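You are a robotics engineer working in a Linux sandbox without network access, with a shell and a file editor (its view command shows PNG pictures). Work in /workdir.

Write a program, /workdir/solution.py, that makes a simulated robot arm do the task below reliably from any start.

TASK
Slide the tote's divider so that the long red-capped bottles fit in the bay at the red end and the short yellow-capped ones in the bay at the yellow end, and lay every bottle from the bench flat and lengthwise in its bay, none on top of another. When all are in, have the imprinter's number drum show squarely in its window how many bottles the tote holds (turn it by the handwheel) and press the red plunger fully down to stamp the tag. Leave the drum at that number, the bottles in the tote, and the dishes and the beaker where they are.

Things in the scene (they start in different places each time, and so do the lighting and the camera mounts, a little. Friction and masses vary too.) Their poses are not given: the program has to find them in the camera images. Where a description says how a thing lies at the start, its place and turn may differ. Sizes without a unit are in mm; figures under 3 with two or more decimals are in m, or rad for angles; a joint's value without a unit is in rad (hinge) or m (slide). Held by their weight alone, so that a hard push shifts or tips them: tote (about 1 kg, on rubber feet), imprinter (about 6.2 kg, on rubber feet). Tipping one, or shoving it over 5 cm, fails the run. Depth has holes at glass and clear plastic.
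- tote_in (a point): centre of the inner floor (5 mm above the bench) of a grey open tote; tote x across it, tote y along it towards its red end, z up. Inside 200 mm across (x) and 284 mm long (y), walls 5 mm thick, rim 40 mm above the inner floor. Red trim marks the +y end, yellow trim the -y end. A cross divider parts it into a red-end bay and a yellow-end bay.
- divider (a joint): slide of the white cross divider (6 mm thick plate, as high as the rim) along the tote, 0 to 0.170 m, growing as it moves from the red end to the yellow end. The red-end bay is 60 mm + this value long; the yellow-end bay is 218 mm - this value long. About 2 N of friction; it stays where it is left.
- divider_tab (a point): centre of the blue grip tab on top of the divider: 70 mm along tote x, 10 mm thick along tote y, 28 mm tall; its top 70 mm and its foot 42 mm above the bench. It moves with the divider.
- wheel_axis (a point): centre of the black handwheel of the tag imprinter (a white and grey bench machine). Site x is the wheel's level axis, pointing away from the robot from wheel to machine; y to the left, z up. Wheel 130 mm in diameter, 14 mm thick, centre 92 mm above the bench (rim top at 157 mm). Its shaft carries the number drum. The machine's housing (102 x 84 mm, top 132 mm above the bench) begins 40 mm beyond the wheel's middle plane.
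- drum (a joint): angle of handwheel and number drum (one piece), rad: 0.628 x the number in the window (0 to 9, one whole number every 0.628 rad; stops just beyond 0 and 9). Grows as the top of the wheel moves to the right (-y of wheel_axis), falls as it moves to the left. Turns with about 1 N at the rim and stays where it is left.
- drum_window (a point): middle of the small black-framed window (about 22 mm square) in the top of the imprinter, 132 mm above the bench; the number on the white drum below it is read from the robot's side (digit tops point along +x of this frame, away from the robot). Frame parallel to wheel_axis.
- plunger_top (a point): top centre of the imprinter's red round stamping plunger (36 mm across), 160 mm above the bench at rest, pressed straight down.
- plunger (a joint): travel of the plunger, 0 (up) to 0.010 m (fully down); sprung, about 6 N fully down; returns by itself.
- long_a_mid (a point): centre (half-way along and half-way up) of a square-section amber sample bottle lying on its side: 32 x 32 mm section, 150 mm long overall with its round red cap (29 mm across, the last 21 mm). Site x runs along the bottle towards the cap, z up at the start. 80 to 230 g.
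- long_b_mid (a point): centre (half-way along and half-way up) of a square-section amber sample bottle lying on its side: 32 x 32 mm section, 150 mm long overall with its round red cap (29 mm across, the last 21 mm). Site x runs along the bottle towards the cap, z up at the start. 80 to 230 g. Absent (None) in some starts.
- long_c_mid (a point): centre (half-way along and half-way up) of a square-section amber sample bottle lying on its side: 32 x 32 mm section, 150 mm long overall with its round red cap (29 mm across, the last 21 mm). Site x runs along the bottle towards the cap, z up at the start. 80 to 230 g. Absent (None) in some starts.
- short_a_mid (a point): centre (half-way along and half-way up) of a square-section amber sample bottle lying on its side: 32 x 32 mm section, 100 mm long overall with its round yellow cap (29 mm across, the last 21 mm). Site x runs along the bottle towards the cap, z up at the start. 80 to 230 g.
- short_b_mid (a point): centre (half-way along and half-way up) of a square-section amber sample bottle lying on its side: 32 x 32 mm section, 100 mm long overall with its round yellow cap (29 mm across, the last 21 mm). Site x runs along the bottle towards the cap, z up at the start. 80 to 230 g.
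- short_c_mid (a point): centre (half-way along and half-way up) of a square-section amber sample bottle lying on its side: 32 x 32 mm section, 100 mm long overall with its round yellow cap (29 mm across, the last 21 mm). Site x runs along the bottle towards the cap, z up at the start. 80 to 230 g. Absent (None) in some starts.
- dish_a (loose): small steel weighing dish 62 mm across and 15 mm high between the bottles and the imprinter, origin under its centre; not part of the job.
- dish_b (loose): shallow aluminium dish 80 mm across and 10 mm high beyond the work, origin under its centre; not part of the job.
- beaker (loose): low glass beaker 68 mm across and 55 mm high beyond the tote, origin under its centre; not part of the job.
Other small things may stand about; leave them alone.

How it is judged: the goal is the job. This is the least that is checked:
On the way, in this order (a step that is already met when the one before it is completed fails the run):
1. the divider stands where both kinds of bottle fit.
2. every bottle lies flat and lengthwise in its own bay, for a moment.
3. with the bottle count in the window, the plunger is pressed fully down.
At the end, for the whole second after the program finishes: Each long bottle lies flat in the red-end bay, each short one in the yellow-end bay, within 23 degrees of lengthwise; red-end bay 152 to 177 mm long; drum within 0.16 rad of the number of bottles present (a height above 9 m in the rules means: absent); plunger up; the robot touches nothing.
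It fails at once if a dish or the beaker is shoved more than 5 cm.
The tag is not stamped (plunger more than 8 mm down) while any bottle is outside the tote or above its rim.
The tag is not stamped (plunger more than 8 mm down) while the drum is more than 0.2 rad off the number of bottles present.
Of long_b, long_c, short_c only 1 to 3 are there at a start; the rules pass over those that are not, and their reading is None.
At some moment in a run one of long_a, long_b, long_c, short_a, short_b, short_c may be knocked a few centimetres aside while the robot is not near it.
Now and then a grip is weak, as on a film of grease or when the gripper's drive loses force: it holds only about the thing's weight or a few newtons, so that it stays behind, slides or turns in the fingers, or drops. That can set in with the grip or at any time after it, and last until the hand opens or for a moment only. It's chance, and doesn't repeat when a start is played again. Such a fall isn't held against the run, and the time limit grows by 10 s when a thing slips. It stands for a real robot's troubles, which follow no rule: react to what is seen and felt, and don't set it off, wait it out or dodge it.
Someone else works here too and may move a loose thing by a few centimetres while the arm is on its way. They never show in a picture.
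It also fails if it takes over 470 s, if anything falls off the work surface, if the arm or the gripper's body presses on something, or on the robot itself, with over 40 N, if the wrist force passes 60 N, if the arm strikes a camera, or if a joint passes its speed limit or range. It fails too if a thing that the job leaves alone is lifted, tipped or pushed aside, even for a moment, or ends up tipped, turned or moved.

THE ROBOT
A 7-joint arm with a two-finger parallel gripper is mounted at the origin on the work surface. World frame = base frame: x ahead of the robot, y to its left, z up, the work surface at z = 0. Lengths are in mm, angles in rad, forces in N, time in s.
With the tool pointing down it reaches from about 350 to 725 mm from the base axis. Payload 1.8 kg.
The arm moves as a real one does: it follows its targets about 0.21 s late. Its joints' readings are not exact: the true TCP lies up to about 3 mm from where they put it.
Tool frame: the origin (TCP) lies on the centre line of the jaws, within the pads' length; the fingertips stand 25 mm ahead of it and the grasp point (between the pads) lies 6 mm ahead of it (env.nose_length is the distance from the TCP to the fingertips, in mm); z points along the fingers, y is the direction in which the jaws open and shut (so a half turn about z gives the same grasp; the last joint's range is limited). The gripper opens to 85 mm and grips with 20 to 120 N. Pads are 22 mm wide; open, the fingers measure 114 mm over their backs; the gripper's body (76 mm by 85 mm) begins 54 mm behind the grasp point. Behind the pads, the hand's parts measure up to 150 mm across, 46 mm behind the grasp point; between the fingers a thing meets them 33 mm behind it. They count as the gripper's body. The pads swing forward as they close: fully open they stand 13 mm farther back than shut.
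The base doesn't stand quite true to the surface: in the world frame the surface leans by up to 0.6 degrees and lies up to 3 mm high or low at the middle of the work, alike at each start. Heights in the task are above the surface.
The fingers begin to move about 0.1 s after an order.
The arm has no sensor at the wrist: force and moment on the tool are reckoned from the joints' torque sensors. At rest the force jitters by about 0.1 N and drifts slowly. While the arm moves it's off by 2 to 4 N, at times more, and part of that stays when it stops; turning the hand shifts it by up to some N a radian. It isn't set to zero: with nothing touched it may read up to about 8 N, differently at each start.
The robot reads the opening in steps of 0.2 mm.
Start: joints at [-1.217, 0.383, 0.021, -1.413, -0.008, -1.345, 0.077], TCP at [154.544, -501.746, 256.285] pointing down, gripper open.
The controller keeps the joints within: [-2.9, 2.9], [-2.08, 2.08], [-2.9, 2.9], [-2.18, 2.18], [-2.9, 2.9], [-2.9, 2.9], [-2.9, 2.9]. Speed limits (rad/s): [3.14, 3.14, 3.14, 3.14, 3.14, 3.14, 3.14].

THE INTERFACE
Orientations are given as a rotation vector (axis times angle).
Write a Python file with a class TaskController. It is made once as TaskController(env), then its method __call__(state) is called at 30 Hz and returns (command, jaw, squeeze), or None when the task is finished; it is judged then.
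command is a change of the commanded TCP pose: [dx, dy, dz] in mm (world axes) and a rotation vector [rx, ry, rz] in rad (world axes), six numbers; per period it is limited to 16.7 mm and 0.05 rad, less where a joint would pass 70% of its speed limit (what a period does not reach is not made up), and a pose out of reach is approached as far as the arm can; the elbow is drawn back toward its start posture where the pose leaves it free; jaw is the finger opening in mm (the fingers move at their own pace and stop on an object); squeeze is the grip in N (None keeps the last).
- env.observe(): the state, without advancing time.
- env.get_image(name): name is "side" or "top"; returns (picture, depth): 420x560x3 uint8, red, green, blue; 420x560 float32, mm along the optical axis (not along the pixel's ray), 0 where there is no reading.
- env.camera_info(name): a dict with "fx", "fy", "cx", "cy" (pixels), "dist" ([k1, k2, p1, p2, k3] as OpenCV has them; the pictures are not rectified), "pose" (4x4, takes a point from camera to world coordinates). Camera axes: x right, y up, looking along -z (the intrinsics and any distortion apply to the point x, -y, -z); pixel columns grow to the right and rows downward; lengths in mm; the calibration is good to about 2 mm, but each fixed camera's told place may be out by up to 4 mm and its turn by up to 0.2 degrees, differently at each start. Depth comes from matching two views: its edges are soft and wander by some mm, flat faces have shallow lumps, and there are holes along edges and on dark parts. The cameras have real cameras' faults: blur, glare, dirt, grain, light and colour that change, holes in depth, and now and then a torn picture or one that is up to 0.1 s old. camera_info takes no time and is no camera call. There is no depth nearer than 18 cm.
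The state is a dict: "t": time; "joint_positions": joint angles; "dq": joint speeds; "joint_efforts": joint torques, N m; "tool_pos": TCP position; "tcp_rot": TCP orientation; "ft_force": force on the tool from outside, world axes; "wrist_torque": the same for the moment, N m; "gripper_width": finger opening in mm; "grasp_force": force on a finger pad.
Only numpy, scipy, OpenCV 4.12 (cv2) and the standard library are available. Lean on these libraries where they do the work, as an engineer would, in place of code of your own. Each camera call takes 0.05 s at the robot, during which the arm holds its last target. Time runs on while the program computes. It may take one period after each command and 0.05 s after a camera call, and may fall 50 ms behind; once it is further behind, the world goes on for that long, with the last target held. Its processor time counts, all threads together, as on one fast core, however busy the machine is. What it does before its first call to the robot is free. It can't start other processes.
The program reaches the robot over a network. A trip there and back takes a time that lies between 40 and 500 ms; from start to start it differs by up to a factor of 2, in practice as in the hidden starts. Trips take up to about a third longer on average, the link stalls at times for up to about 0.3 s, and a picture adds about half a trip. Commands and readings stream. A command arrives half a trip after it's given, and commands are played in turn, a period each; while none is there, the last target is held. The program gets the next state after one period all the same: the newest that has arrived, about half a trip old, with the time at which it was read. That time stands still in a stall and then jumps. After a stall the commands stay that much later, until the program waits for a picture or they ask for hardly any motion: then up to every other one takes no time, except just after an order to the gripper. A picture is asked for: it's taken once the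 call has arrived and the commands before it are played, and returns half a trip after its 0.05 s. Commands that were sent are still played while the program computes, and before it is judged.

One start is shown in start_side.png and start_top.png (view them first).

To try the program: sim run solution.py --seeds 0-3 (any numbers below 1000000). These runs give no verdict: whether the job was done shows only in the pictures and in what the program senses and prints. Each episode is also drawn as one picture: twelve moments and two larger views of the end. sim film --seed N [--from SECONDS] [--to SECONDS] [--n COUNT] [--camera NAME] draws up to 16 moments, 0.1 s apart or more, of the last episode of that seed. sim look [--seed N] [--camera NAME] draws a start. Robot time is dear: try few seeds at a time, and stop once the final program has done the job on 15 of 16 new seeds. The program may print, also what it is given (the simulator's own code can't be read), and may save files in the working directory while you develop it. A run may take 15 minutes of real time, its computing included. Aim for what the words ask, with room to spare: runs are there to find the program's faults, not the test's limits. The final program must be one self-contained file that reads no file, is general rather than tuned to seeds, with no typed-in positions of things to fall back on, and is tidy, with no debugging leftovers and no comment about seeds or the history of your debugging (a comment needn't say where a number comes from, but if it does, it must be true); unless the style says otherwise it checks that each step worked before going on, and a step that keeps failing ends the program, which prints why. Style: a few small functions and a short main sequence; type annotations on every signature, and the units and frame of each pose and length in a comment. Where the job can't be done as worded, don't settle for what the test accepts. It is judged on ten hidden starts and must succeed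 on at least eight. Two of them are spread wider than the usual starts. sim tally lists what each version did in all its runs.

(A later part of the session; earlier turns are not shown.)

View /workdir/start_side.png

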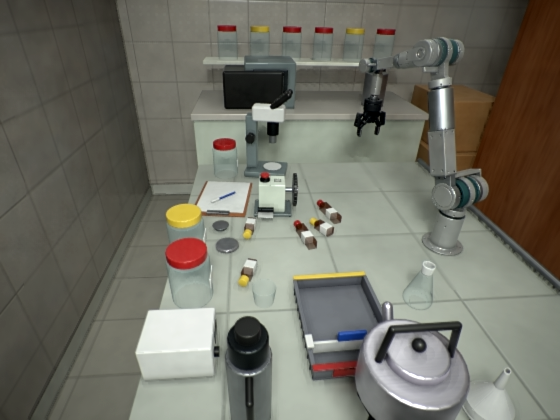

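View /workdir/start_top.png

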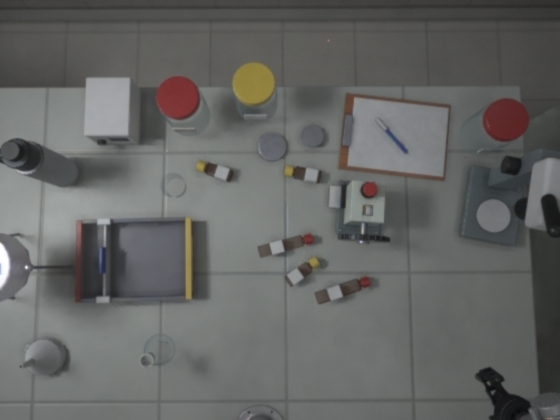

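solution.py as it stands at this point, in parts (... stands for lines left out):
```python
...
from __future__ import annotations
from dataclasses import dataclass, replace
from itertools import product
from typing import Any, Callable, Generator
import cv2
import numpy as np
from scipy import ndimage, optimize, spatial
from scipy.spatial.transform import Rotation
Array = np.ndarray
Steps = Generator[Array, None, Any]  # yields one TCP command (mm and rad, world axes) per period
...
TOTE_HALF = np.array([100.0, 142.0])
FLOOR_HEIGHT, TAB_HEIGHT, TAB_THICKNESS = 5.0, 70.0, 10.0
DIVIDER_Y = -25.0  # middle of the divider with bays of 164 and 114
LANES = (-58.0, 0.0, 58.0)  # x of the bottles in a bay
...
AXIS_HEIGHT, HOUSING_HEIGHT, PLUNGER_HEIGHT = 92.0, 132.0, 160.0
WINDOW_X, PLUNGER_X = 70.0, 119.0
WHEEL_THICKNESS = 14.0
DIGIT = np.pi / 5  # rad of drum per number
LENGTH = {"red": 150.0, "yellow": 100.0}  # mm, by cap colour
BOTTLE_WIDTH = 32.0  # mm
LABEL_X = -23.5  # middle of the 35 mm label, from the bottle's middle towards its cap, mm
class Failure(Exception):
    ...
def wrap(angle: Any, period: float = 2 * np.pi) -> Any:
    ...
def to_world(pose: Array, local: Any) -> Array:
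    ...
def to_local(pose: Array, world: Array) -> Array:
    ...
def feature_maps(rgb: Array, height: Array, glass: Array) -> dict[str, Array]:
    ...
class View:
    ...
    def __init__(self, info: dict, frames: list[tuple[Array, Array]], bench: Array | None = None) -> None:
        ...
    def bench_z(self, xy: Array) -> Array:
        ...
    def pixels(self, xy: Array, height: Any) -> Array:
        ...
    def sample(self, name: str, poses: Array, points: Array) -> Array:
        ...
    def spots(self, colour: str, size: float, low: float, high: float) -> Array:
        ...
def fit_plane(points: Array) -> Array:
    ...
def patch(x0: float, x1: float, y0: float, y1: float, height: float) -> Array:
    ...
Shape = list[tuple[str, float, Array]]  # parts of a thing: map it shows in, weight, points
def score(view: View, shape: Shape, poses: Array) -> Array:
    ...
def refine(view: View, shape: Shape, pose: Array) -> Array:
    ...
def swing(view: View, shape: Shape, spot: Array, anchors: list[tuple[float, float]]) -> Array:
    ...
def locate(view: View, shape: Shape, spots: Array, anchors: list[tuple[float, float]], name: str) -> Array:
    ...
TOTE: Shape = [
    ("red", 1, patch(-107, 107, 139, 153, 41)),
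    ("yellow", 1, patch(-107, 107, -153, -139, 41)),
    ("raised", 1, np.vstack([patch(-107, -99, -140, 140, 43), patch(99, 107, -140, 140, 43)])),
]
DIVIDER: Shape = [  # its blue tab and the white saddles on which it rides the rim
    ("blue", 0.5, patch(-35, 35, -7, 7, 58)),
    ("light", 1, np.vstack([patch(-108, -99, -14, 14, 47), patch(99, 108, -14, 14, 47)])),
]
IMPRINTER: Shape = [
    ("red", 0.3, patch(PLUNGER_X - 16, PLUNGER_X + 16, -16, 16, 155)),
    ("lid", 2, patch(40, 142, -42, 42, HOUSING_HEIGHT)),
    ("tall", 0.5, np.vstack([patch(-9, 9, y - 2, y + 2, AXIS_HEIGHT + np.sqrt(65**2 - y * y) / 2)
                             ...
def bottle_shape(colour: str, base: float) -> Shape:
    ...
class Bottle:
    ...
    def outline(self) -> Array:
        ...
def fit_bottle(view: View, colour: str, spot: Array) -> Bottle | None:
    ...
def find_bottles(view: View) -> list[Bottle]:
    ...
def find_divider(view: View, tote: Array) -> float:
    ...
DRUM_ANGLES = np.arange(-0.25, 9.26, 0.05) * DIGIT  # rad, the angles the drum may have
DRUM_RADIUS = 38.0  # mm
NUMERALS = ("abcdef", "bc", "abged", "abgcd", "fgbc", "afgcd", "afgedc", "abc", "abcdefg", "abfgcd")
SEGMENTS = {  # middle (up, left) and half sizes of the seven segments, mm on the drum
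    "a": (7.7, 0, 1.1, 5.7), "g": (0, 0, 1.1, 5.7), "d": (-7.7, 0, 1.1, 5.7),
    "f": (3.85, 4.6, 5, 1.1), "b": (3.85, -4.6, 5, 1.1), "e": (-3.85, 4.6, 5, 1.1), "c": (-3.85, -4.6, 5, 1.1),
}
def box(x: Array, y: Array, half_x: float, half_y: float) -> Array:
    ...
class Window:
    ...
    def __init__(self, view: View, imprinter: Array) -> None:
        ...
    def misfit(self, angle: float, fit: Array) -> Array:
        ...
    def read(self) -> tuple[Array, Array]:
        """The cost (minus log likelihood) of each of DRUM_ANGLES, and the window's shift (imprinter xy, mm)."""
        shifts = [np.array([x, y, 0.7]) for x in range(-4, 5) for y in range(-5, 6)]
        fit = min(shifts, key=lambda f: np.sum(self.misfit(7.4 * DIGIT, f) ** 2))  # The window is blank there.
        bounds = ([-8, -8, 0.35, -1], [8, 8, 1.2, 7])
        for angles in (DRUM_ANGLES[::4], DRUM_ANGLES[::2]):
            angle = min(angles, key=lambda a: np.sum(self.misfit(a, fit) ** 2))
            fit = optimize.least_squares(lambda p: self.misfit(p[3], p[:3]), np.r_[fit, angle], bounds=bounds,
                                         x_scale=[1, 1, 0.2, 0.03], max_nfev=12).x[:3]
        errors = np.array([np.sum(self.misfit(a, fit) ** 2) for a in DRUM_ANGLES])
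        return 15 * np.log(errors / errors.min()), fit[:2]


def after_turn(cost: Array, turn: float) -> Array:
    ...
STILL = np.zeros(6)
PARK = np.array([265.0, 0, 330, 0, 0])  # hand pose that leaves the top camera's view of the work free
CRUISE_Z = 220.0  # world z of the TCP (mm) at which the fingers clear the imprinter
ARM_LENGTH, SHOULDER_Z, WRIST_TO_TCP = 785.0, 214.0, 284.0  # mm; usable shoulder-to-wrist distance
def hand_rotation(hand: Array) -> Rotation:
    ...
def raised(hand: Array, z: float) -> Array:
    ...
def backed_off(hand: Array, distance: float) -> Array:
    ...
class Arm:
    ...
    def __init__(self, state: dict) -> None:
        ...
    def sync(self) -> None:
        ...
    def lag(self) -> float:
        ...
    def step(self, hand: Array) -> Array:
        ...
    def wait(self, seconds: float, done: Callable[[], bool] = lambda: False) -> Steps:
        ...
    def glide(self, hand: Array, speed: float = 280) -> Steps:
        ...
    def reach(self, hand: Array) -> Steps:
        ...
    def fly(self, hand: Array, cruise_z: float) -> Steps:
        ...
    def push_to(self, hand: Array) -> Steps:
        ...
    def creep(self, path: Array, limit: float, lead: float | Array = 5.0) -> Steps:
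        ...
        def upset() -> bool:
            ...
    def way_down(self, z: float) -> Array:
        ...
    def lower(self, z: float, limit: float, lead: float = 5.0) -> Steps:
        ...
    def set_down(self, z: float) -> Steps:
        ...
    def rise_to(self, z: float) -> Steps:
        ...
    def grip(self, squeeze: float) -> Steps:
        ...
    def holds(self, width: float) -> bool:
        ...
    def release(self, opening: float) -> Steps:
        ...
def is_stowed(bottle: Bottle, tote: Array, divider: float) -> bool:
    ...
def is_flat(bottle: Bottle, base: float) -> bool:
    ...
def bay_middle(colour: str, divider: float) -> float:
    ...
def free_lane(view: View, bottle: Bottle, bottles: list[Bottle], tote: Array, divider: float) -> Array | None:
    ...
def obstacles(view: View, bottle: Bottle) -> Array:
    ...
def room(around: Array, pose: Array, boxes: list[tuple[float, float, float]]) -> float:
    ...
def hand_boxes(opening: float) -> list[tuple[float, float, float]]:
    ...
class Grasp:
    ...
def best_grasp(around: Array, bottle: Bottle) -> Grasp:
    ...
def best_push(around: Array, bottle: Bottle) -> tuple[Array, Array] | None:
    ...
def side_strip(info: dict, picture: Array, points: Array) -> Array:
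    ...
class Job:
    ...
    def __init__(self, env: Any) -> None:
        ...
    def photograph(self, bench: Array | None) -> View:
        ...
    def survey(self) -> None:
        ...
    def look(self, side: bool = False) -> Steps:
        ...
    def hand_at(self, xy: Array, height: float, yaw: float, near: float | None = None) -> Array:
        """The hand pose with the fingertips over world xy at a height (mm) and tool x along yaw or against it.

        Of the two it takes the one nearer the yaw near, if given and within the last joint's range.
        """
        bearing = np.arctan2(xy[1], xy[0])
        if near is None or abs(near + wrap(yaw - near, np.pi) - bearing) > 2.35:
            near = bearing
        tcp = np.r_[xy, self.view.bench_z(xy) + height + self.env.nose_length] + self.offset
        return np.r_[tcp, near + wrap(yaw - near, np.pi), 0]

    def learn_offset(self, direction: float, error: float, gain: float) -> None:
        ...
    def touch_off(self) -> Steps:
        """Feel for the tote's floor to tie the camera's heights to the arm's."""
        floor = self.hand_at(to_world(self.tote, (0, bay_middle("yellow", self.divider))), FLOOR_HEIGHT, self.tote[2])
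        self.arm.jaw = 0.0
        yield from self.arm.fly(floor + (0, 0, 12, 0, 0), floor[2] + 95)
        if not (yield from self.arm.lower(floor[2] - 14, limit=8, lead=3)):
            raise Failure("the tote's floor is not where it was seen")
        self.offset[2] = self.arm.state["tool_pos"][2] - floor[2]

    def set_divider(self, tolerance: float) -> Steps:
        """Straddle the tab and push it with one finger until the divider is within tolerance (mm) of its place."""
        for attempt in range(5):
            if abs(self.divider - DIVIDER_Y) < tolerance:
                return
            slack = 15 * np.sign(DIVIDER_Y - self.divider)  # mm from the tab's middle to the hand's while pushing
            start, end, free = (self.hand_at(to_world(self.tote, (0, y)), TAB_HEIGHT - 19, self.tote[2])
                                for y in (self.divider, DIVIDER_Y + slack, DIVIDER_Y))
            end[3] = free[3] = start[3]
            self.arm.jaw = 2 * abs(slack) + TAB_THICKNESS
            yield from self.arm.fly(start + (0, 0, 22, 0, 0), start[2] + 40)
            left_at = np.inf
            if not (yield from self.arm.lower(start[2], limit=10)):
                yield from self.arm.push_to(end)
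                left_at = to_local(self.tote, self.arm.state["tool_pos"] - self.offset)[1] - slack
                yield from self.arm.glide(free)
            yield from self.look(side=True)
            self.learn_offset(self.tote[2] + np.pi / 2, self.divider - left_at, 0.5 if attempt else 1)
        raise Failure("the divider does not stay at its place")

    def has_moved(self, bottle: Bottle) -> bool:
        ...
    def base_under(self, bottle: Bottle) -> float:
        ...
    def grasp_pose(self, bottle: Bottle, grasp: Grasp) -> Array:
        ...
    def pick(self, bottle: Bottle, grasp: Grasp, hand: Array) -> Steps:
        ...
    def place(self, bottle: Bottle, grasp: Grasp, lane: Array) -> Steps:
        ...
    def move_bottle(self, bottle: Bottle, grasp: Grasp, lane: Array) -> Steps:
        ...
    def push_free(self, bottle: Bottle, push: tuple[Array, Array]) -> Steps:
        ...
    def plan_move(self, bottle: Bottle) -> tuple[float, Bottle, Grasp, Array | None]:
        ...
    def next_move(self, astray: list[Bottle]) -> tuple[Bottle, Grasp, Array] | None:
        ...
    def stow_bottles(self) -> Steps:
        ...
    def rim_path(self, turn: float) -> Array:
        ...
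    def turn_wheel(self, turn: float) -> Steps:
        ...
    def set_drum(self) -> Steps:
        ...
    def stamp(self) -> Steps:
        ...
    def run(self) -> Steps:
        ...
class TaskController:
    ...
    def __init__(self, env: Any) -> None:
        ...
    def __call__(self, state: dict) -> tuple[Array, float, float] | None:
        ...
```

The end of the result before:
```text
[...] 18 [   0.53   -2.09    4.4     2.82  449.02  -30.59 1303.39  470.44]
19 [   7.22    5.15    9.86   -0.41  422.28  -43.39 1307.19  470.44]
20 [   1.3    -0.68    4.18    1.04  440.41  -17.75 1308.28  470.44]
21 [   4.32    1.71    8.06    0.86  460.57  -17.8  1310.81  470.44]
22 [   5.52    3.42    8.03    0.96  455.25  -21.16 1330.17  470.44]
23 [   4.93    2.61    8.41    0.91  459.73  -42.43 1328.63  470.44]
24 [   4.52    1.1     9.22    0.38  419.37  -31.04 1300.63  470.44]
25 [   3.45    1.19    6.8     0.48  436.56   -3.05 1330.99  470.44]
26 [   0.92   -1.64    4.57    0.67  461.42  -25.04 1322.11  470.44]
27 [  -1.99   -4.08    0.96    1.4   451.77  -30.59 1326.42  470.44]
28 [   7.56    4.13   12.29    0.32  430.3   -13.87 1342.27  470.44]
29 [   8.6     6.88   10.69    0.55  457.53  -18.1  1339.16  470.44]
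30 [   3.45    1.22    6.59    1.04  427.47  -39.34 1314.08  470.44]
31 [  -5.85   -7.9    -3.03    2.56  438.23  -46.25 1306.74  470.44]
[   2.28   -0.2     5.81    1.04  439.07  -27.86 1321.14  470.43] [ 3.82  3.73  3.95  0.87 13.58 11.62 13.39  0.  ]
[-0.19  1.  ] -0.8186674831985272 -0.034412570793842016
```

```bash
cd /workdir && python - <<'E'
s=open('solution.py').read()
s=s.replace('''        tcp = np.r_[xy, self.view.bench_z(xy) + height + self.env.nose_length] + self.offset
''','''        eye = self.view.info["pose"][:3, 3]
        xy_true = xy + (eye[:2] - xy) * self.offset[2] / eye[2]  # An error in depth acts along the camera's ray.
        tcp = np.r_[xy_true, self.view.bench_z(xy) + height + self.env.nose_length] + self.offset
''')
s=s.replace('''                left_at = to_local(self.tote, self.arm.state["tool_pos"] - self.offset)[1] - slack
''','''                left_at = DIVIDER_Y + to_local(np.r_[end[:2], self.tote[2]], self.arm.state["tool_pos"])[1]
''')
s=s.replace("floor + (0, 0, 12, 0, 0), floor[2] + 95)","floor + (0, 0, 18, 0, 0), floor[2] + 100)").replace("floor[2] - 14, limit=8","floor[2] - 24, limit=8")
open('solution.py','w').write(s)
E
awk 'length>120' solution.py; cp solution.py sol_v18.py; cat solution.py devtail.py > dev.py; rm logs/v*; sim run dev.py --seeds 44-47 > r44.txt 2>&1; grep -v "look\|SYNC" r44.txt | cut -c1-200; grep -B2 "Done\|Stopped" r44.txt | grep look
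```

```text
seed 44: ran (225.05 s, 6.87 s of it while the program computed)
  peaks (forces smoothed over 0.04 s; joint_speed as a share of its limit): {'wrist_N': 14.04, 'joint_speed': 0.54}; upsets: ['short_b knocked at 50.0 s']
  printed:
       0.0 start [515.42 327.24  -0.11] 71.75 [ 449.26 -407.35   -0.27] r(-12,-632,0.64|34,0.00) y(93,-356,0.80|32,0.02) r(143,-679,-0.43|31,-0.00) y(92,-178,-1.08|33,0.05) y(228,-344,-0.15|30,0.04) r
    id 515_327
      15.2    creep True dF [-3.38 -0.83  7.29] z 29.2 lag 3.0
      15.2 touch [0.   0.   1.73]
      39.2 pick yellow [698.75 -76.76   1.3 ] off -8,0 open 60 room 8.0 True 31.374 32.7
      47.6 place [  0.   -84.25] True 31.374 32.7
      63.2 pick red [ 592.1  -255.57   -2.11] off -23,0 open 60 room 8.0 True 31.374 35.0
      72.0 place [-58.    61.25] True 31.374 35.0
      87.3 pick red [ 444.08 -191.02   -1.05] off -8,0 open 60 room 8.0 True 31.374 32.3
      96.6 place [ 0.   61.25] True 31.374 32.3
     112.1 pick yellow [563.22 -73.2    2.25] off -8,0 open 60 room 8.0 True 31.374 33.1
     120.0 place [-58. -84.] True 31.374 33.0
     135.7 pick yellow [582.45 102.82   0.37] off -8,0 open 60 room 8.0 True 31.374 32.5
     143.5 place [ 58. -84.] True 31.374 32.5
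     159.1 pick red [659.92  39.8    0.35] off -8,0 open 60 room 8.0 True 31.374 34.4
     167.6 place [58.   60.88] True 31.374 34.4
     173.4 read [7.4  3.4  1.15] [0.   7.06 8.51] [-0.3  -2.86]
     183.1    creep False dF [0.11 1.38 5.85] z 166.0 lag 0.8
     184.3 turn [ 448.1  -410.73   -0.26] -0.25 -0.25 [-2.02 -1.77  1.73]
     189.0 read [7.05 1.05 3.05] [ 0.    6.79 10.59] [-0.26 -0.77]
     202.2    creep False dF [  3.61  -9.31 -15.6 ] z 153.4 lag 1.4
     203.3 turn [ 448.03 -410.42   -0.26] -0.66 -0.66 [-1.97 -2.9   1.73]
     208.0 read [5.95 7.95 4.95] [0.   5.33 5.46] [ 0.06 -0.88]
     218.0    creep True dF [-3.12  0.95  9.07] z 180.0 lag 3.6
     223.4 stamped
    Done: 6 bottles stowed, tag stamped.
seed 45: ran (279.34 s, 8.21 s of it while the program computed)
  peaks (forces smoothed over 0.04 s; joint_speed as a share of its limit): {'wrist_N': 17.03, 'joint_speed': 0.67}; upsets: ['long_a knocked at 41.8 s']
  printed:
       0.0 start [495.49 258.39   0.12] 78.5 [ 344.57 -408.85   -0.48] r(-114,-620,-0.58|33,-0.00) r(94,-335,1.42|32,0.00) y(-50,-217,1.27|33,0.00) y(42,-450,-1.00|32,-0.01) y(94,-294,-0.77|29,0.02) r
    id 495_258
      17.6    creep True dF [-3.82 -1.72  8.28] z 29.8 lag 3.4
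      17.6 touch [ 0.    0.   -7.33]
      54.7 pick red [ 443.33 -260.17   -2.03] off -8,0 open 60 room 8.0 True 31.374 34.2
      64.4 place [-58.   60.5] True 31.374 34.2
      82.0 pick yellow [628.19 -54.69  -2.24] off -8,0 open 60 room 8.0 True 31.374 33.8
      90.3 place [  0.  -84.5] True 31.374 33.8
     107.2 pick yellow [ 595.83 -215.39   -2.43] off -8,0 open 60 room 8.0 True 31.374 34.5
     116.5 place [ 58.   -84.62] True 31.374 34.5
     133.3 pick red [ 442.9  -133.69   -0.24] off -8,0 open 60 room 8.0 True 31.374 32.1
     143.2 place [ 0.   60.38] True 31.374 32.1
     159.7 pick yellow [476.43   4.17  -0.17] off -8,0 open 60 room 8.0 True 31.374 32.8
     169.2 place [-58.   -85.12] True 31.374 32.8
     185.8 pick red [616.16  48.33  -0.03] off -8,0 open 60 room 8.0 True 31.374 33.4
     195.7 place [58.   59.88] True 31.374 33.4
     201.5 read [8.95 2.95 7.95] [0.   5.61 8.14] [-0.64 -3.85]
     216.1    creep False dF [-2.98  1.13  6.95] z 160.6 lag 2.5
     217.3 turn [ 342.28 -411.81   -0.48] -0.6 -0.6 [-1.35  2.05 -7.33]
     222.1 read [ 8. -0.  9.] [0.   4.28 7.37] [-0.17 -1.2 ]
     235.6    creep False dF [2.38 4.07 8.77] z 158.8 lag 2.2
     236.8 turn [ 342.4  -411.8    -0.48] -0.63 -0.63 [-0.76  2.86 -7.33]
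     241.8 read [6.95 0.95 0.35] [ 0.    4.67 10.04] [-0.33 -1.29]
     255.1    creep False dF [ 7.19 -7.6  -8.43] z 160.0 lag 1.8
     256.3 turn [ 342.34 -411.73   -0.48] -0.6 -0.6 [-0.81  2.53 -7.33]
     261.2 read [6.05 8.05 5.05] [0.   6.45 7.9 ] [-0.22 -1.15]
     272.3    creep True dF [ 2.42 -0.86  9.78] z 180.8 lag 3.0
     277.6 stamped
    Done: 6 bottles stowed, tag stamped.
seed 46: ran (235.46 s, 6.04 s of it while the program computed)
  peaks (forces smoothed over 0.04 s; joint_speed as a share of its limit): {'wrist_N': 22.59, 'joint_speed': 0.49}; upsets: ['short_a knocked at 55.8 s']
  printed:
       0.0 start [592.89 319.24   0.04] 43.5 [ 479.78 -392.23    0.28] y(-15,-397,0.04|32,-0.00) y(-138,-159,1.16|31,-0.03) r(41,-446,0.40|31,-0.01) r(-82,-420,-0.52|29,0.02)
    id 592_319
      15.6    creep True dF [-1.38 -1.47  7.9 ] z 29.0 lag 3.6
      15.6 touch [0.   0.   4.78]
      40.3 pick yellow [ 596.74 -128.59   -1.47] off -8,0 open 60 room 8.0 True 31.563000000000002 18.0
      48.5 place [-58.   -86.38] True 31.563000000000002 18.2
      65.7 pick red [648.32 -30.7   -1.13] off 7,0 open 60 room 8.0 True 31.185000000000002 35.5
      76.3    creep False dF [0.72 1.56 9.27] z 42.4 lag 2.7
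      76.3 place [-58.   58.5] True 31.185000000000002 36.5
      92.8 pick red [524.52  -9.25  -2.04] off -8,0 open 60 room 8.0 True 31.374 33.6
     102.0 place [ 0.  58.5] True 31.374 33.6
     118.0 pick yellow [463.56 103.86  -0.37] off -8,0 open 60 room 8.0 False 0.0 0.0
     133.5 pick yellow [459.29 100.88  -0.37] off -8,0 open 60 room 8.0 True 31.374 32.9
     143.0 place [-58.   -86.75] True 31.374 32.9
     149.0 read [ 7.8 -0.2  8.8] [0.   3.84 4.36] [-1.29 -2.86]
     159.0    creep False dF [ 1.98 -2.81 -6.2 ] z 159.8 lag 0.5
     160.3 turn [ 479.08 -395.77    0.29] -0.5 -0.5 [2.75 3.02 4.78]
     164.2 read [7. 1. 3.] [ 0.    8.49 11.54] [-0.27 -0.97]
     174.8    creep True dF [  9.97 -11.2  -20.56] z 159.6 lag 9.3
     176.0 turn [ 479.22 -395.97    0.29] -0.63 -0.63 [3.48 0.67 4.78]
     180.0 read [6.05 8.05 5.05] [0.   4.13 4.62] [-0.48 -0.49]
     194.0    creep False dF [1.72 3.48 5.85] z 154.6 lag 1.2
     195.3 turn [ 478.82 -395.19    0.28] -0.66 -0.66 [3.3  1.09 4.78]
     199.4 read [5. 6. 9.] [0.   3.63 4.76] [-0.29 -0.9 ]
     212.6    creep False dF [ 0.32 -5.44 -4.28] z 155.8 lag 1.0
     213.8 turn [ 478.84 -395.01    0.28] -0.63 -0.63 [3.16 1.37 4.78]
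     218.1 read [4. 9. 1.] [0.   9.41 9.43] [-0.52 -1.1 ]
     228.6    creep True dF [-1.77  0.65 12.44] z 179.1 lag 3.6
     233.7 stamped
    Done: 4 bottles stowed, tag stamped.
seed 47: ran (254.36 s, 6.86 s of it while the program computed)
  peaks (forces smoothed over 0.04 s; joint_speed as a share of its limit): {'wrist_N': 20.3, 'joint_speed': 0.48}; upsets: ['long_a knocked at 56.0 s']
  printed:
       0.0 start [448.75 165.06  -0.06] 51.5 [ 358.2  -353.45   -0.34] r(245,-240,0.22|31,0.05) y(153,-276,1.38|33,0.01) r(206,-339,0.83|32,-0.01) y(57,-175,-1.14|32,0.02)
    id 448_165
      15.4    creep True dF [-3.55 -0.61  7.89] z 31.0 lag 3.4
      15.4 touch [0.   0.   2.79]
      54.6 pick red [685.36  10.05   1.73] off -8,0 open 60 room 8.0 True 31.374 33.0
      63.6 place [58.   59.75] True 31.374 33.1
      82.3 pick red [703.3  -77.62   2.09] off -8,0 open 60 room 8.0 True 31.374 34.2
      91.3 place [ 0.   59.88] True 31.374 34.1
     108.8 pick yellow [493.01 -59.68  -2.77] off -8,0 open 60 room 8.0 True 31.374 33.5
     118.0 place [ 58.   -85.25] True 31.374 33.4
     135.8 pick yellow [ 582.99 -165.3    -0.25] off -8,0 open 60 room 8.0 True 31.374 33.9
     145.8 place [  0.   -85.12] True 31.374 33.9
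     152.6 read [7.7 2.7 8.7] [0.   1.65 2.14] [-0.23 -3.47]
     166.4    creep False dF [ 0.53 -5.28 -9.49] z 162.5 lag 1.0
     167.7 turn [ 357.27 -355.27   -0.35] -0.44 -0.44 [-0.29 -3.4   2.79]
     172.9 read [7. 1. 3.] [ 0.    6.78 13.12] [ 0.02 -1.12]
     188.2    creep False dF [  3.98 -10.66 -15.95] z 156.6 lag 1.7
     189.6 turn [ 357.21 -355.46   -0.35] -0.63 -0.63 [-0.49 -4.46  2.79]
     194.8 read [6. 8. 5.] [0.   4.61 6.63] [ 0.01 -1.08]
     209.3    creep False dF [-1.99  4.61 10.37] z 157.3 lag 2.1
     210.6 turn [ 357.16 -355.67   -0.35] -0.63 -0.63 [-0.19 -3.56  2.79]
     215.7 read [5. 9. 6.] [0.   4.26 5.57] [-0.1 -1.1]
     230.6    creep False dF [-1.78  0.23  9.97] z 156.6 lag 1.3
     231.9 turn [ 357.23 -355.42   -0.35] -0.63 -0.63 [ 0.05 -2.97  2.79]
     237.0 read [4.  1.  1.6] [ 0.    8.44 11.3 ] [-0.04 -1.34]
     247.0    creep True dF [-1.74  3.01 13.26] z 180.0 lag 3.1
     252.5 stamped
    Done: 4 bottles stowed, tag stamped.
seed 44 drawn, picture: /workdir/pics/film_61_44.png
seed 45 drawn, picture: /workdir/pics/film_61_45.png
seed 46 drawn, picture: /workdir/pics/film_61_46.png
seed 47 drawn, picture: /workdir/pics/film_61_47.png
4 run
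     223.4 look [515.82 327.14  -0.12] -23.25 [-2.  -2.9  1.7] y*(57,-0,-0.00|37,-0.02) r*(-56,2,0.00|38,-0.01) r*(57,0,0.00|37,0.01) y*(-59,1,-0.05|36,0.04) y*(4,6,0.00|38,-0.02) r*(1,3,-0.00|37,0.03)
     277.6 look [495.53 258.82   0.12] -25.5 [-0.8  2.5 -7.3] r*(59,0,-0.00|38,0.01) y*(1,0,0.03|37,-0.01) y*(57,1,-0.03|38,0.02) r*(1,1,-0.01|36,0.02) r*(-54,2,-0.01|37,0.02) y*(-58,-1,-0.01|34,0.08)
     233.7 look [592.78 319.58   0.04] -28.75 [3.2 1.4 4.8] r*(-56,2,0.00|39,-0.04) y*(-4,-6,-0.00|36,0.06) y*(-58,-1,-0.02|37,0.04) r*(-1,4,0.01|35,0.04)
     252.5 look [448.29 165.18  -0.05] -25.75 [ 0.1 -3.   2.8] r*(60,1,0.00|38,0.01) r*(1,2,-0.01|38,0.01) y*(-0,-1,0.02|35,0.06) y*(58,-1,0.06|38,0.02)
```

```bash
cd /workdir && cat > mont.py <<'E'
import cv2,sys,numpy as np
ims=[cv2.resize(cv2.imread(f)[800:1050,30:570],None,fx=1.8,fy=1.8,interpolation=cv2.INTER_CUBIC) for f in sys.argv[1:]]
for i,f in zip(ims,sys.argv[1:]): cv2.putText(i,f[-6:-4],(5,25),0,.9,(0,255,255),2)
cv2.imwrite('m.png',np.vstack([np.hstack(ims[i:i+2]) for i in range(0,len(ims),2)]))
E
python mont.py pics/film_61_4[4-7].png; grep -A22 "id 592_319" r44.txt | cut -c1-220; rm logs/v*; sim run dev.py --seeds 48-51 > r48.txt 2>&1; grep -v "look\|SYNC" r48.txt | cut -c1-200; grep -B2 "Done\|Stopped" r48.txt | grep look
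```

View /workdir/m.png

```text
    id 592_319
       7.0    SYNC [265.   0. 330.   0.   0.] 4.54307925934571
      15.6    creep True dF [-1.38 -1.47  7.9 ] z 29.0 lag 3.6
      15.6 touch [0.   0.   4.78]
      29.6 look [592.71 319.18   0.04] -27.75 [0.  0.  4.8] y(-15,-361,0.05|33,-0.02) r(41,-411,0.40|31,-0.00) r(-82,-384,-0.52|31,0.02) y(-138,-123,1.16|30,0.01)
      40.3 pick yellow [ 596.74 -128.59   -1.47] off -8,0 open 60 room 8.0 True 31.563000000000002 18.0
      48.5 place [-58.   -86.38] True 31.563000000000002 18.2
      54.5 look [592.89 319.36   0.04] -28.0 [-0.1  2.8  4.8] y*(-58,1,-0.01|37,0.02) r(41,-411,0.40|32,-0.03) y(-138,-124,1.17|32,-0.05) r(-82,-384,-0.51|31,0.02)
      65.7 pick red [648.32 -30.7   -1.13] off 7,0 open 60 room 8.0 True 31.185000000000002 35.5
      76.3    creep False dF [0.72 1.56 9.27] z 42.4 lag 2.7
      76.3 place [-58.   58.5] True 31.185000000000002 36.5
      82.5 look [592.85 319.4    0.04] -28.0 [-0.2  2.8  4.8] r*(-56,2,0.00|38,-0.02) y*(-4,-6,0.01|37,0.04) y(-138,-124,1.17|30,-0.01) r(-81,-384,-0.51|30,0.04)
      92.8 pick red [524.52  -9.25  -2.04] off -8,0 open 60 room 8.0 True 31.374 33.6
     102.0 place [ 0.  58.5] True 31.374 33.6
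     108.2 look [592.93 319.33   0.04] -28.25 [-1.3  2.7  4.8] r*(-56,2,0.00|39,-0.02) y*(-5,-6,0.01|37,0.03) r*(-1,4,0.00|35,0.03) y(-138,-123,1.16|31,-0.01)
     118.0 pick yellow [463.56 103.86  -0.37] off -8,0 open 60 room 8.0 False 0.0 0.0
     123.6 look [592.75 319.34   0.04] -28.5 [-0.8  2.7  4.8] r*(-56,2,0.01|39,-0.02) y*(-5,-6,-0.01|37,0.02) r*(-1,4,0.01|35,0.03) y(-142,-126,1.16|32,-0.01)
     133.5 pick yellow [459.29 100.88  -0.37] off -8,0 open 60 room 8.0 True 31.374 32.9
     143.0 place [-58.   -86.75] True 31.374 32.9
     149.0 look [592.91 319.44   0.04] -28.5 [-0.8  2.7  4.8] r*(-56,2,0.00|40,-0.04) y*(-4,-6,0.01|38,0.06) r*(-1,4,0.01|35,0.05) y*(-58,-1,-0.02|37,0.05)
     149.0 read [ 7.8 -0.2  8.8] [0.   3.84 4.36] [-1.29 -2.86]
     159.0    creep False dF [ 1.98 -2.81 -6.2 ] z 159.8 lag 0.5
     160.3 turn [ 479.08 -395.77    0.29] -0.5 -0.5 [2.75 3.02 4.78]
seed 48: ran (248.05 s, 6.83 s of it while the program computed)
  peaks (forces smoothed over 0.04 s; joint_speed as a share of its limit): {'wrist_N': 16.01, 'joint_speed': 0.56}; upsets: ['long_a was moved 16 mm at 46.1 s']
  printed:
       0.0 start [509.44 309.92   0.07] 78.75 [ 459.5  -351.73   -0.28] r(150,-458,-0.58|34,-0.02) y(-106,-173,1.24|33,-0.06) r(-7,-542,-1.30|30,-0.00) y(-172,-511,-1.28|31,0.03) y(10,-200,-0.29|32,0.
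    id 509_309
      16.9    creep True dF [-3.47 -1.32  7.76] z 29.3 lag 3.5
      16.9 touch [ 0.    0.   -0.97]
      53.9 pick yellow [535.77  77.73  -1.78] off -8,0 open 60 room 8.0 True 31.374 32.9
      61.6 place [  0.   -84.25] True 31.374 32.9
      78.1 pick red [683.87 -25.37  -2.08] off -8,0 open 60 room 8.0 True 31.374 34.2
      88.0 place [-58.    60.62] True 31.374 34.1
     103.7 pick yellow [418.23  97.28  -0.26] off -8,0 open 60 room 7.4 True 31.374 32.2
     112.9 place [-58.   -84.38] True 31.374 32.1
     128.7 pick yellow [ 376.36 -244.99    0.35] off -8,0 open 60 room 8.0 True 31.374 32.6
     137.9 place [ 58.   -84.38] True 31.374 32.6
     153.8 pick red [469.54 -39.05   2.94] off -8,0 open 60 room 8.0 True 31.374 33.0
     162.5 place [ 0.   60.62] True 31.374 33.0
     179.5 pick red [ 543.74 -107.4     0.35] off -8,0 open 60 room 8.0 True 31.374 34.0
     188.7 place [58.   60.75] True 31.374 34.0
     194.7 read [7.65 2.65 8.65] [0.   4.27 5.25] [-0.49 -3.14]
     206.7    creep False dF [-8.5   7.65 10.37] z 164.9 lag 1.6
     207.8 turn [ 458.22 -354.97   -0.28] -0.41 -0.41 [-1.74  3.08 -0.97]
     212.3 read [7.  1.  0.4] [ 0.    4.77 11.36] [ 0.02 -1.05]
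     224.9    creep False dF [  7.99  -8.64 -13.19] z 157.0 lag 0.8
     226.0 turn [ 458.32 -354.99   -0.28] -0.63 -0.63 [-1.73  1.74 -0.97]
     230.5 read [6. 5. 8.] [0.   3.35 3.64] [-0.22 -1.01]
     241.3    creep True dF [-2.86  1.41 10.51] z 179.5 lag 3.4
     246.3 stamped
    Done: 6 bottles stowed, tag stamped.
seed 49: ran (311.77 s, 7.85 s of it while the program computed)
  peaks (forces smoothed over 0.04 s; joint_speed as a share of its limit): {'wrist_N': 21.8, 'joint_speed': 0.53}; upsets: ['long_a was moved 26 mm at 38.4 s']
  printed:
       0.0 start [565.73 310.12  -0.06] 71.5 [ 362.54 -282.47   -0.15] y(-129,-173,1.09|34,-0.02) r(24,-426,-0.32|32,0.01) r(154,-316,1.44|31,-0.01) y(144,-417,-0.21|31,0.01) r(42,-550,-0.69|29,0.02) 
    id 565_310
      19.2    creep True dF [-3.07  0.45  7.55] z 29.0 lag 3.4
      19.2 touch [ 0.    0.   -4.05]
      48.0 pick yellow [ 681.8  -151.94   -1.84] off -8,0 open 60 room 8.0 True 31.374 34.1
      58.7 place [-58.   -85.25] True 31.374 34.1
      77.5 pick red [570.08  -8.77   1.19] off -8,0 open 60 room 8.0 True 31.374 32.6
      87.2 place [-58.    59.75] True 31.374 32.5
     106.4 pick yellow [446.72 -44.79   1.05] off -8,0 open 60 room 8.0 True 31.374 33.5
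     116.0 place [  0.   -85.25] True 31.374 33.5
     135.4 pick red [ 587.73 -108.8    -2.32] off -8,0 open 60 room 8.0 True 31.374 33.9
     146.1 place [ 0.   59.88] True 31.185000000000002 38.2
     164.8 pick yellow [424.08 108.81   2.6 ] off -8,0 open 60 room 8.0 False 0.0 0.0
     183.0 pick yellow [419.09 107.52   2.61] off -8,0 open 60 room 8.0 True 31.374 33.1
     192.9 place [ 58.   -85.38] True 31.374 33.1
     212.3 pick red [706.96  92.86   2.94] off -8,0 open 52 room 8.0 True 31.374 32.9
     223.7 place [58.  59.5] True 31.374 32.9
     231.3 read [8.4 6.4 0.4] [0.   0.   1.88] [-1.2  -2.78]
     242.4    creep False dF [-9.    5.41  3.32] z 165.2 lag 0.6
     243.7 turn [ 361.   -284.6    -0.16] -0.25 -0.25 [ 1.95 -0.07 -4.05]
     249.0 read [ 7.95  8.95 -0.05] [0.   1.46 3.12] [-0.32 -1.11]
     264.7    creep False dF [  4.77  -9.19 -13.66] z 156.2 lag 1.8
     266.0 turn [ 361.   -284.84   -0.16] -0.6 -0.6 [ 2.17 -1.03 -4.05]
     271.2 read [ 7.  1. -0.] [0.   5.48 9.66] [-0.57 -0.99]
     287.0    creep False dF [  6.2  -13.93 -17.95] z 155.5 lag 2.5
     288.4 turn [ 360.9  -284.83   -0.16] -0.63 -0.63 [ 2.07 -2.49 -4.05]
     293.8 read [6. 5. 8.] [0.   4.36 4.51] [-0.37 -0.81]
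     304.2    creep True dF [-2.07  0.72 14.82] z 179.2 lag 3.4
     309.8 stamped
    Done: 6 bottles stowed, tag stamped.
seed 50: ran (295.22 s, 7.5 s of it while the program computed)
  peaks (forces smoothed over 0.04 s; joint_speed as a share of its limit): {'wrist_N': 24.18, 'joint_speed': 0.57}
  printed:
       0.0 start [581.22 161.32  -0.01] 55.5 [ 344.46 -352.09    0.2 ] r(-82,-433,-0.84|33,-0.00) y(23,-363,-0.37|32,-0.02) y(-193,-325,0.24|32,-0.02) r(-107,-329,-1.14|32,-0.01) y(62,-224,-0.30|28,0.
    id 581_161
      17.9    creep True dF [-3.97 -1.12  7.35] z 30.3 lag 3.4
      17.9 touch [ 0.    0.   -1.36]
      61.3 pick yellow [ 385.04 -206.46   -1.34] off -8,0 open 60 room 7.2 True 31.374 32.7
      71.1 place [-58.   -84.62] True 31.374 32.7
      90.6 pick yellow [ 641.03 -107.49   -1.87] off -8,0 open 60 room 8.0 True 31.374 34.3
      99.9 place [  0.   -84.62] True 31.374 34.3
     119.6 pick yellow [ 601.36 -246.14    1.18] off -8,0 open 60 room 8.0 True 31.374 34.3
     129.4 place [ 58.   -84.75] True 31.374 34.3
     148.6 pick red [ 496.45 -171.24   -2.42] off -8,0 open 60 room 8.0 True 31.374 34.2
     159.0    creep True dF [-3.26  1.35 11.55] z 45.2 lag 4.0
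     159.1 place [-58.    60.25] False 31.185000000000002 39.2
     178.9 pick red [472.44 -66.36   0.41] off -8,0 open 60 room 8.0 True 31.374 33.0
     189.3 place [ 0.   60.38] True 31.374 33.0
     196.6 read [8.85 7.85 2.85] [0.   2.9  5.23] [-2.12 -3.02]
     210.9    creep False dF [  4.53  -6.84 -20.18] z 166.6 lag 1.4
     212.3 turn [ 343.02 -355.6     0.2 ] -0.53 -0.53 [ 6.16  5.26 -1.36]
     217.1 read [ 8. -0.  9.] [0.   2.28 3.46] [-0.46 -0.78]
     231.0    creep False dF [ 2.29 -4.45 -7.54] z 165.9 lag 0.7
     232.6 turn [ 342.86 -354.97    0.2 ] -0.63 -0.63 [ 6.22  4.38 -1.36]
     237.4 read [6.95 0.95 0.35] [0.   4.95 7.08] [-0.61 -0.88]
     252.3 turn [ 342.76 -354.85    0.19] -0.6 -0.6 [ 6.33  4.41 -1.36]
     257.1 read [6.05 8.05 5.05] [0.   3.64 5.42] [-0.38 -0.84]
     272.0 turn [ 342.84 -354.81    0.19] -0.66 -0.66 [ 6.23  4.48 -1.36]
     277.0 read [5. 9. 6.] [0.   3.11 4.87] [-0.56 -1.02]
     287.5    creep True dF [-4.41  2.3  14.2 ] z 179.3 lag 3.0
     293.2 stamped
    Done: 5 bottles stowed, tag stamped.
seed 51: ran (271.32 s, 5.92 s of it while the program computed)
  peaks (forces smoothed over 0.04 s; joint_speed as a share of its limit): {'wrist_N': 18.55, 'joint_speed': 0.51}; upsets: ['short_a knocked at 52.2 s']
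  printed:
       0.0 start [455.81 309.05  -0.11] 73.5 [ 444.88 -424.43    0.21] r(196,-479,-1.27|34,-0.00) r(229,-268,1.31|32,-0.00) y(238,-201,1.08|31,0.01) y(24,-314,-1.10|33,0.03) y(174,-451,0.44|31,-0.00)
    id 455_309
      19.4    creep True dF [-2.76  1.3   8.14] z 29.6 lag 3.3
      19.4 touch [ 0.    0.   -5.99]
      53.8    MOVED [0.44, 0.4]
      64.2    still []
      73.5 pick yellow [ 642.53 -207.75   -0.98] off -8,0 open 60 room 8.0 True 31.374 32.7
      84.2 place [ 58.   -85.38] True 31.374 32.7
     103.8 pick yellow [665.76  46.52   2.54] off -8,0 open 60 room 8.0 True 31.374 33.3
     114.2 place [  0.   -85.38] True 31.374 33.3
     133.6 pick yellow [440.47 -41.72  -2.78] off -8,0 open 60 room 8.0 True 31.374 32.6
     144.0 place [-58.   -85.25] True 31.374 32.6
     163.6 pick red [608.81 -80.49   0.19] off -8,0 open 60 room 8.0 True 31.374 33.5
     174.9 place [-58.    59.62] True 31.374 33.4
     194.7 pick red [665.77 125.    -0.37] off -8,0 open 60 room 8.0 True 31.374 33.1
     206.7 place [ 0.   59.75] True 31.374 33.1
     213.9 read [6.95 0.95 0.35] [0.   4.32 7.2 ] [-2.52 -2.41]
     226.2    creep False dF [-6.79  5.34  2.2 ] z 157.0 lag 0.7
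     227.6 turn [ 443.42 -427.73    0.22] -0.6 -0.6 [ 4.46 -1.9  -5.99]
     232.6 read [5.95 8.   5.  ] [0.   1.92 2.76] [-0.64 -0.6 ]
     245.8    creep False dF [ 2.37 -7.4  -9.97] z 157.0 lag 0.7
     247.2 turn [ 443.42 -427.72    0.22] -0.6 -0.6 [ 4.99 -3.05 -5.99]
     252.1 read [5.05 9.05 6.05] [0.   2.01 3.76] [-0.82 -0.75]
     263.3    creep True dF [-0.22  3.   11.29] z 179.6 lag 3.5
     269.4 stamped
    Done: 5 bottles stowed, tag stamped.
seed 48 drawn, picture: /workdir/pics/film_65_48.png
seed 49 drawn, picture: /workdir/pics/film_65_49.png
seed 50 drawn, picture: /workdir/pics/film_65_50.png
seed 51 drawn, picture: /workdir/pics/film_65_51.png
4 run
     246.3 look [508.87 310.44   0.07] -23.5 [-1.7  1.7 -1. ] r*(58,2,-0.00|37,0.01) r*(-55,0,0.01|37,-0.02) y*(-58,-2,0.00|37,0.04) r*(2,-2,0.01|38,0.01) y*(4,-1,-0.01|36,0.07) y*(58,3,0.01|34,0.05)
     309.8 look [565.66 310.21  -0.07] -25.75 [ 2.1 -2.5 -4.1] y*(-55,2,0.01|35,0.04) r*(58,1,-0.00|36,0.00) y*(58,-1,0.02|35,0.04) r*(1,6,-0.00|35,0.01) y*(-0,2,0.04|38,-0.01) r*(-55,3,-0.01|36,0.03)
     293.2 look [581.02 161.51  -0.01] -24.25 [ 6.2  4.5 -1.4] y*(59,1,-0.02|39,-0.04) y*(-59,-0,-0.01|39,-0.02) r*(-56,4,0.01|38,0.01) y*(-0,0,-0.04|35,0.03) r*(1,3,0.01|35,0.06)
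     269.4 look [455.86 308.87  -0.11] -25.75 [ 5.  -3.1 -6. ] r*(-57,3,0.01|38,0.01) r*(-1,1,0.01|39,-0.02) y*(-57,2,0.01|37,0.02) y*(1,1,0.02|36,0.07) y*(59,3,-0.00|34,0.07)
```

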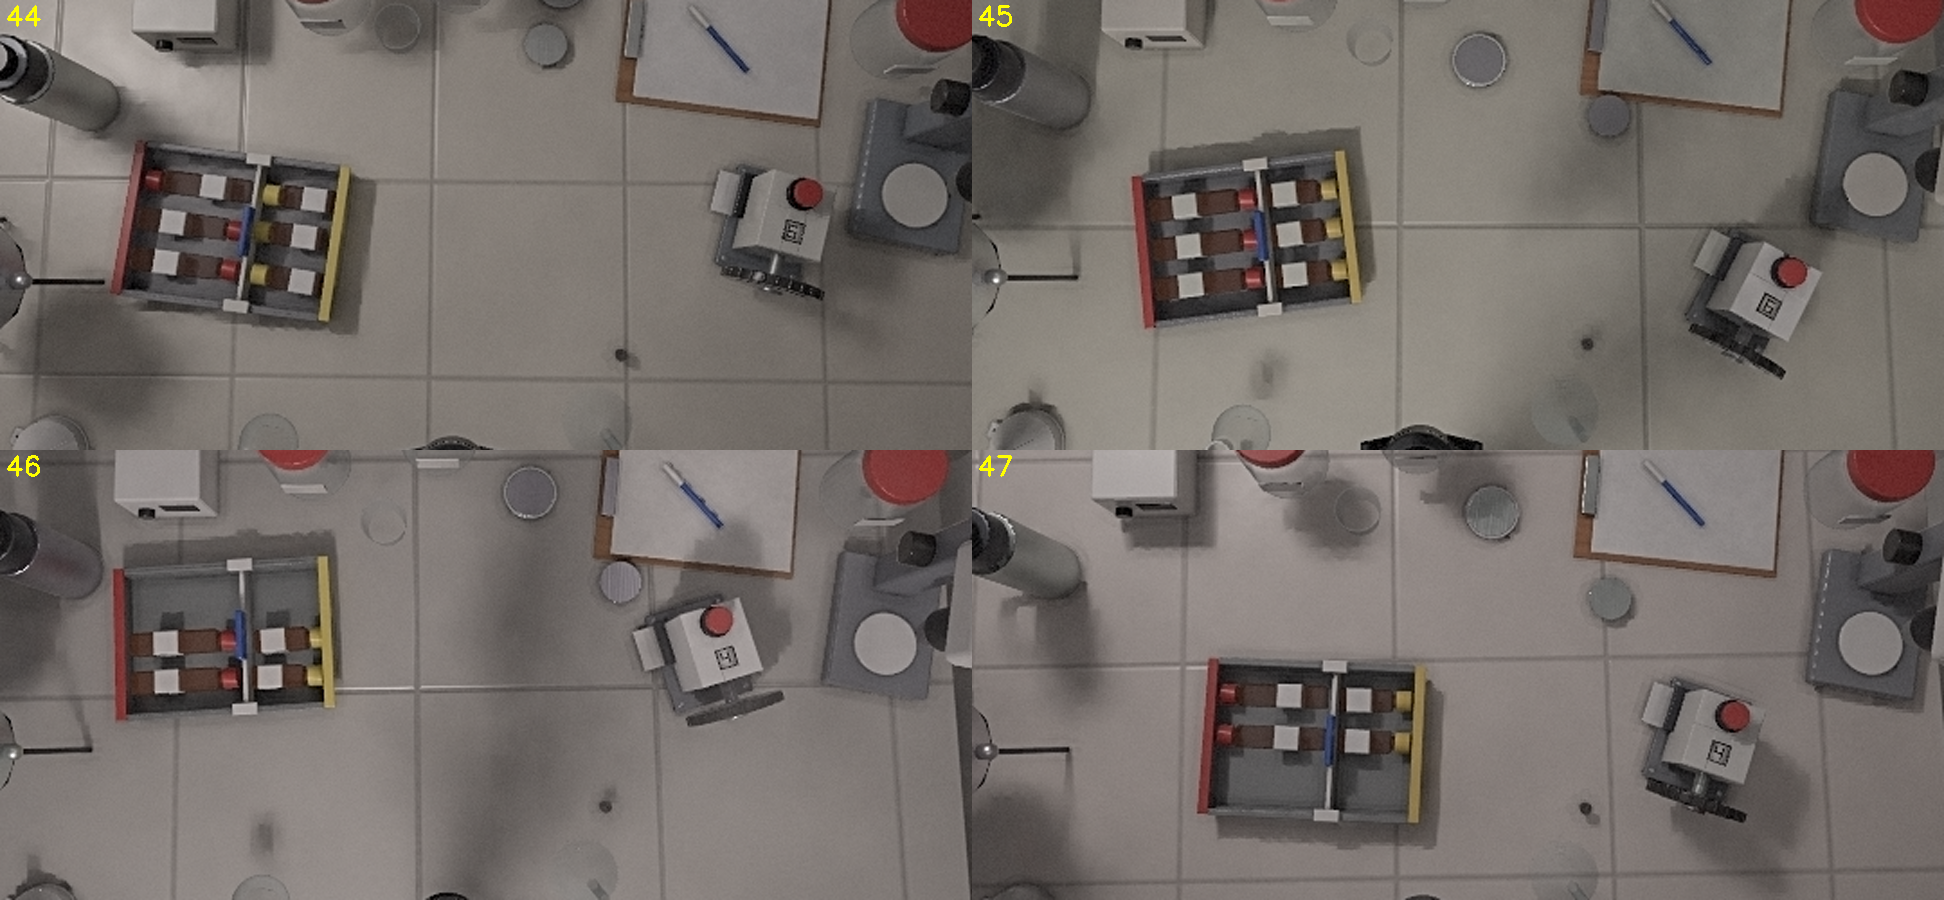

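```bash
cd /workdir && sed -i 's/# The window is blank there\./# Little ink shows there./' solution.py && diff solution.py sol_v18.py; python - <<'E'
import ast
t=ast.parse(open('/workdir/solution.py').read())
for n in ast.walk(t):
    if isinstance(n,ast.FunctionDef):
        if n.returns is None or any(a.annotation is None and a.arg!='self' for a in n.args.args): print('unannotated',n.name)
E
python -m pyflakes solution.py 2>&1 | head -3; python mont.py pics/film_65_4[89].png pics/film_65_5[01].png; rm logs/v*; sim run solution.py --seeds 52-55 2>&1 | tee r52.txt
```

View /workdir/m.png

```text
312c312
<         fit = min(shifts, key=lambda f: np.sum(self.misfit(7.4 * DIGIT, f) ** 2))  # Little ink shows there.
---
>         fit = min(shifts, key=lambda f: np.sum(self.misfit(7.4 * DIGIT, f) ** 2))  # The window is blank there.
seed 52: ran (282.63 s, 7.4 s of it while the program computed)
  peaks (forces smoothed over 0.04 s; joint_speed as a share of its limit): {'wrist_N': 21.65, 'joint_speed': 0.58}; upsets: ['long_a knocked at 19.5 s']
  printed:
    Done: 6 bottles stowed, tag stamped.
seed 53: ran (285.03 s, 8.31 s of it while the program computed)
  peaks (forces smoothed over 0.04 s; joint_speed as a share of its limit): {'wrist_N': 17.24, 'joint_speed': 0.55}; upsets: ['short_b knocked at 43.1 s']
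  printed:
    Done: 6 bottles stowed, tag stamped.
seed 54: ran (273.63 s, 5.64 s of it while the program computed)
  peaks (forces smoothed over 0.04 s; joint_speed as a share of its limit): {'wrist_N': 16.42, 'joint_speed': 0.52}; upsets: ['long_a knocked at 25.3 s', 'long_a was moved 30 mm at 37.9 s']
  printed:
    Done: 6 bottles stowed, tag stamped.
seed 55: ran (260.35 s, 5.47 s of it while the program computed)
  peaks (forces smoothed over 0.04 s; joint_speed as a share of its limit): {'wrist_N': 21.49, 'joint_speed': 0.6}; upsets: ['long_a was moved 21 mm at 33.7 s', 'short_a knocked at 55.8 s']
  printed:
    Done: 5 bottles stowed, tag stamped.
seed 52 drawn, picture: /workdir/pics/film_69_52.png
seed 53 drawn, picture: /workdir/pics/film_69_53.png
seed 54 drawn, picture: /workdir/pics/film_69_54.png
seed 55 drawn, picture: /workdir/pics/film_69_55.png
4 run
```

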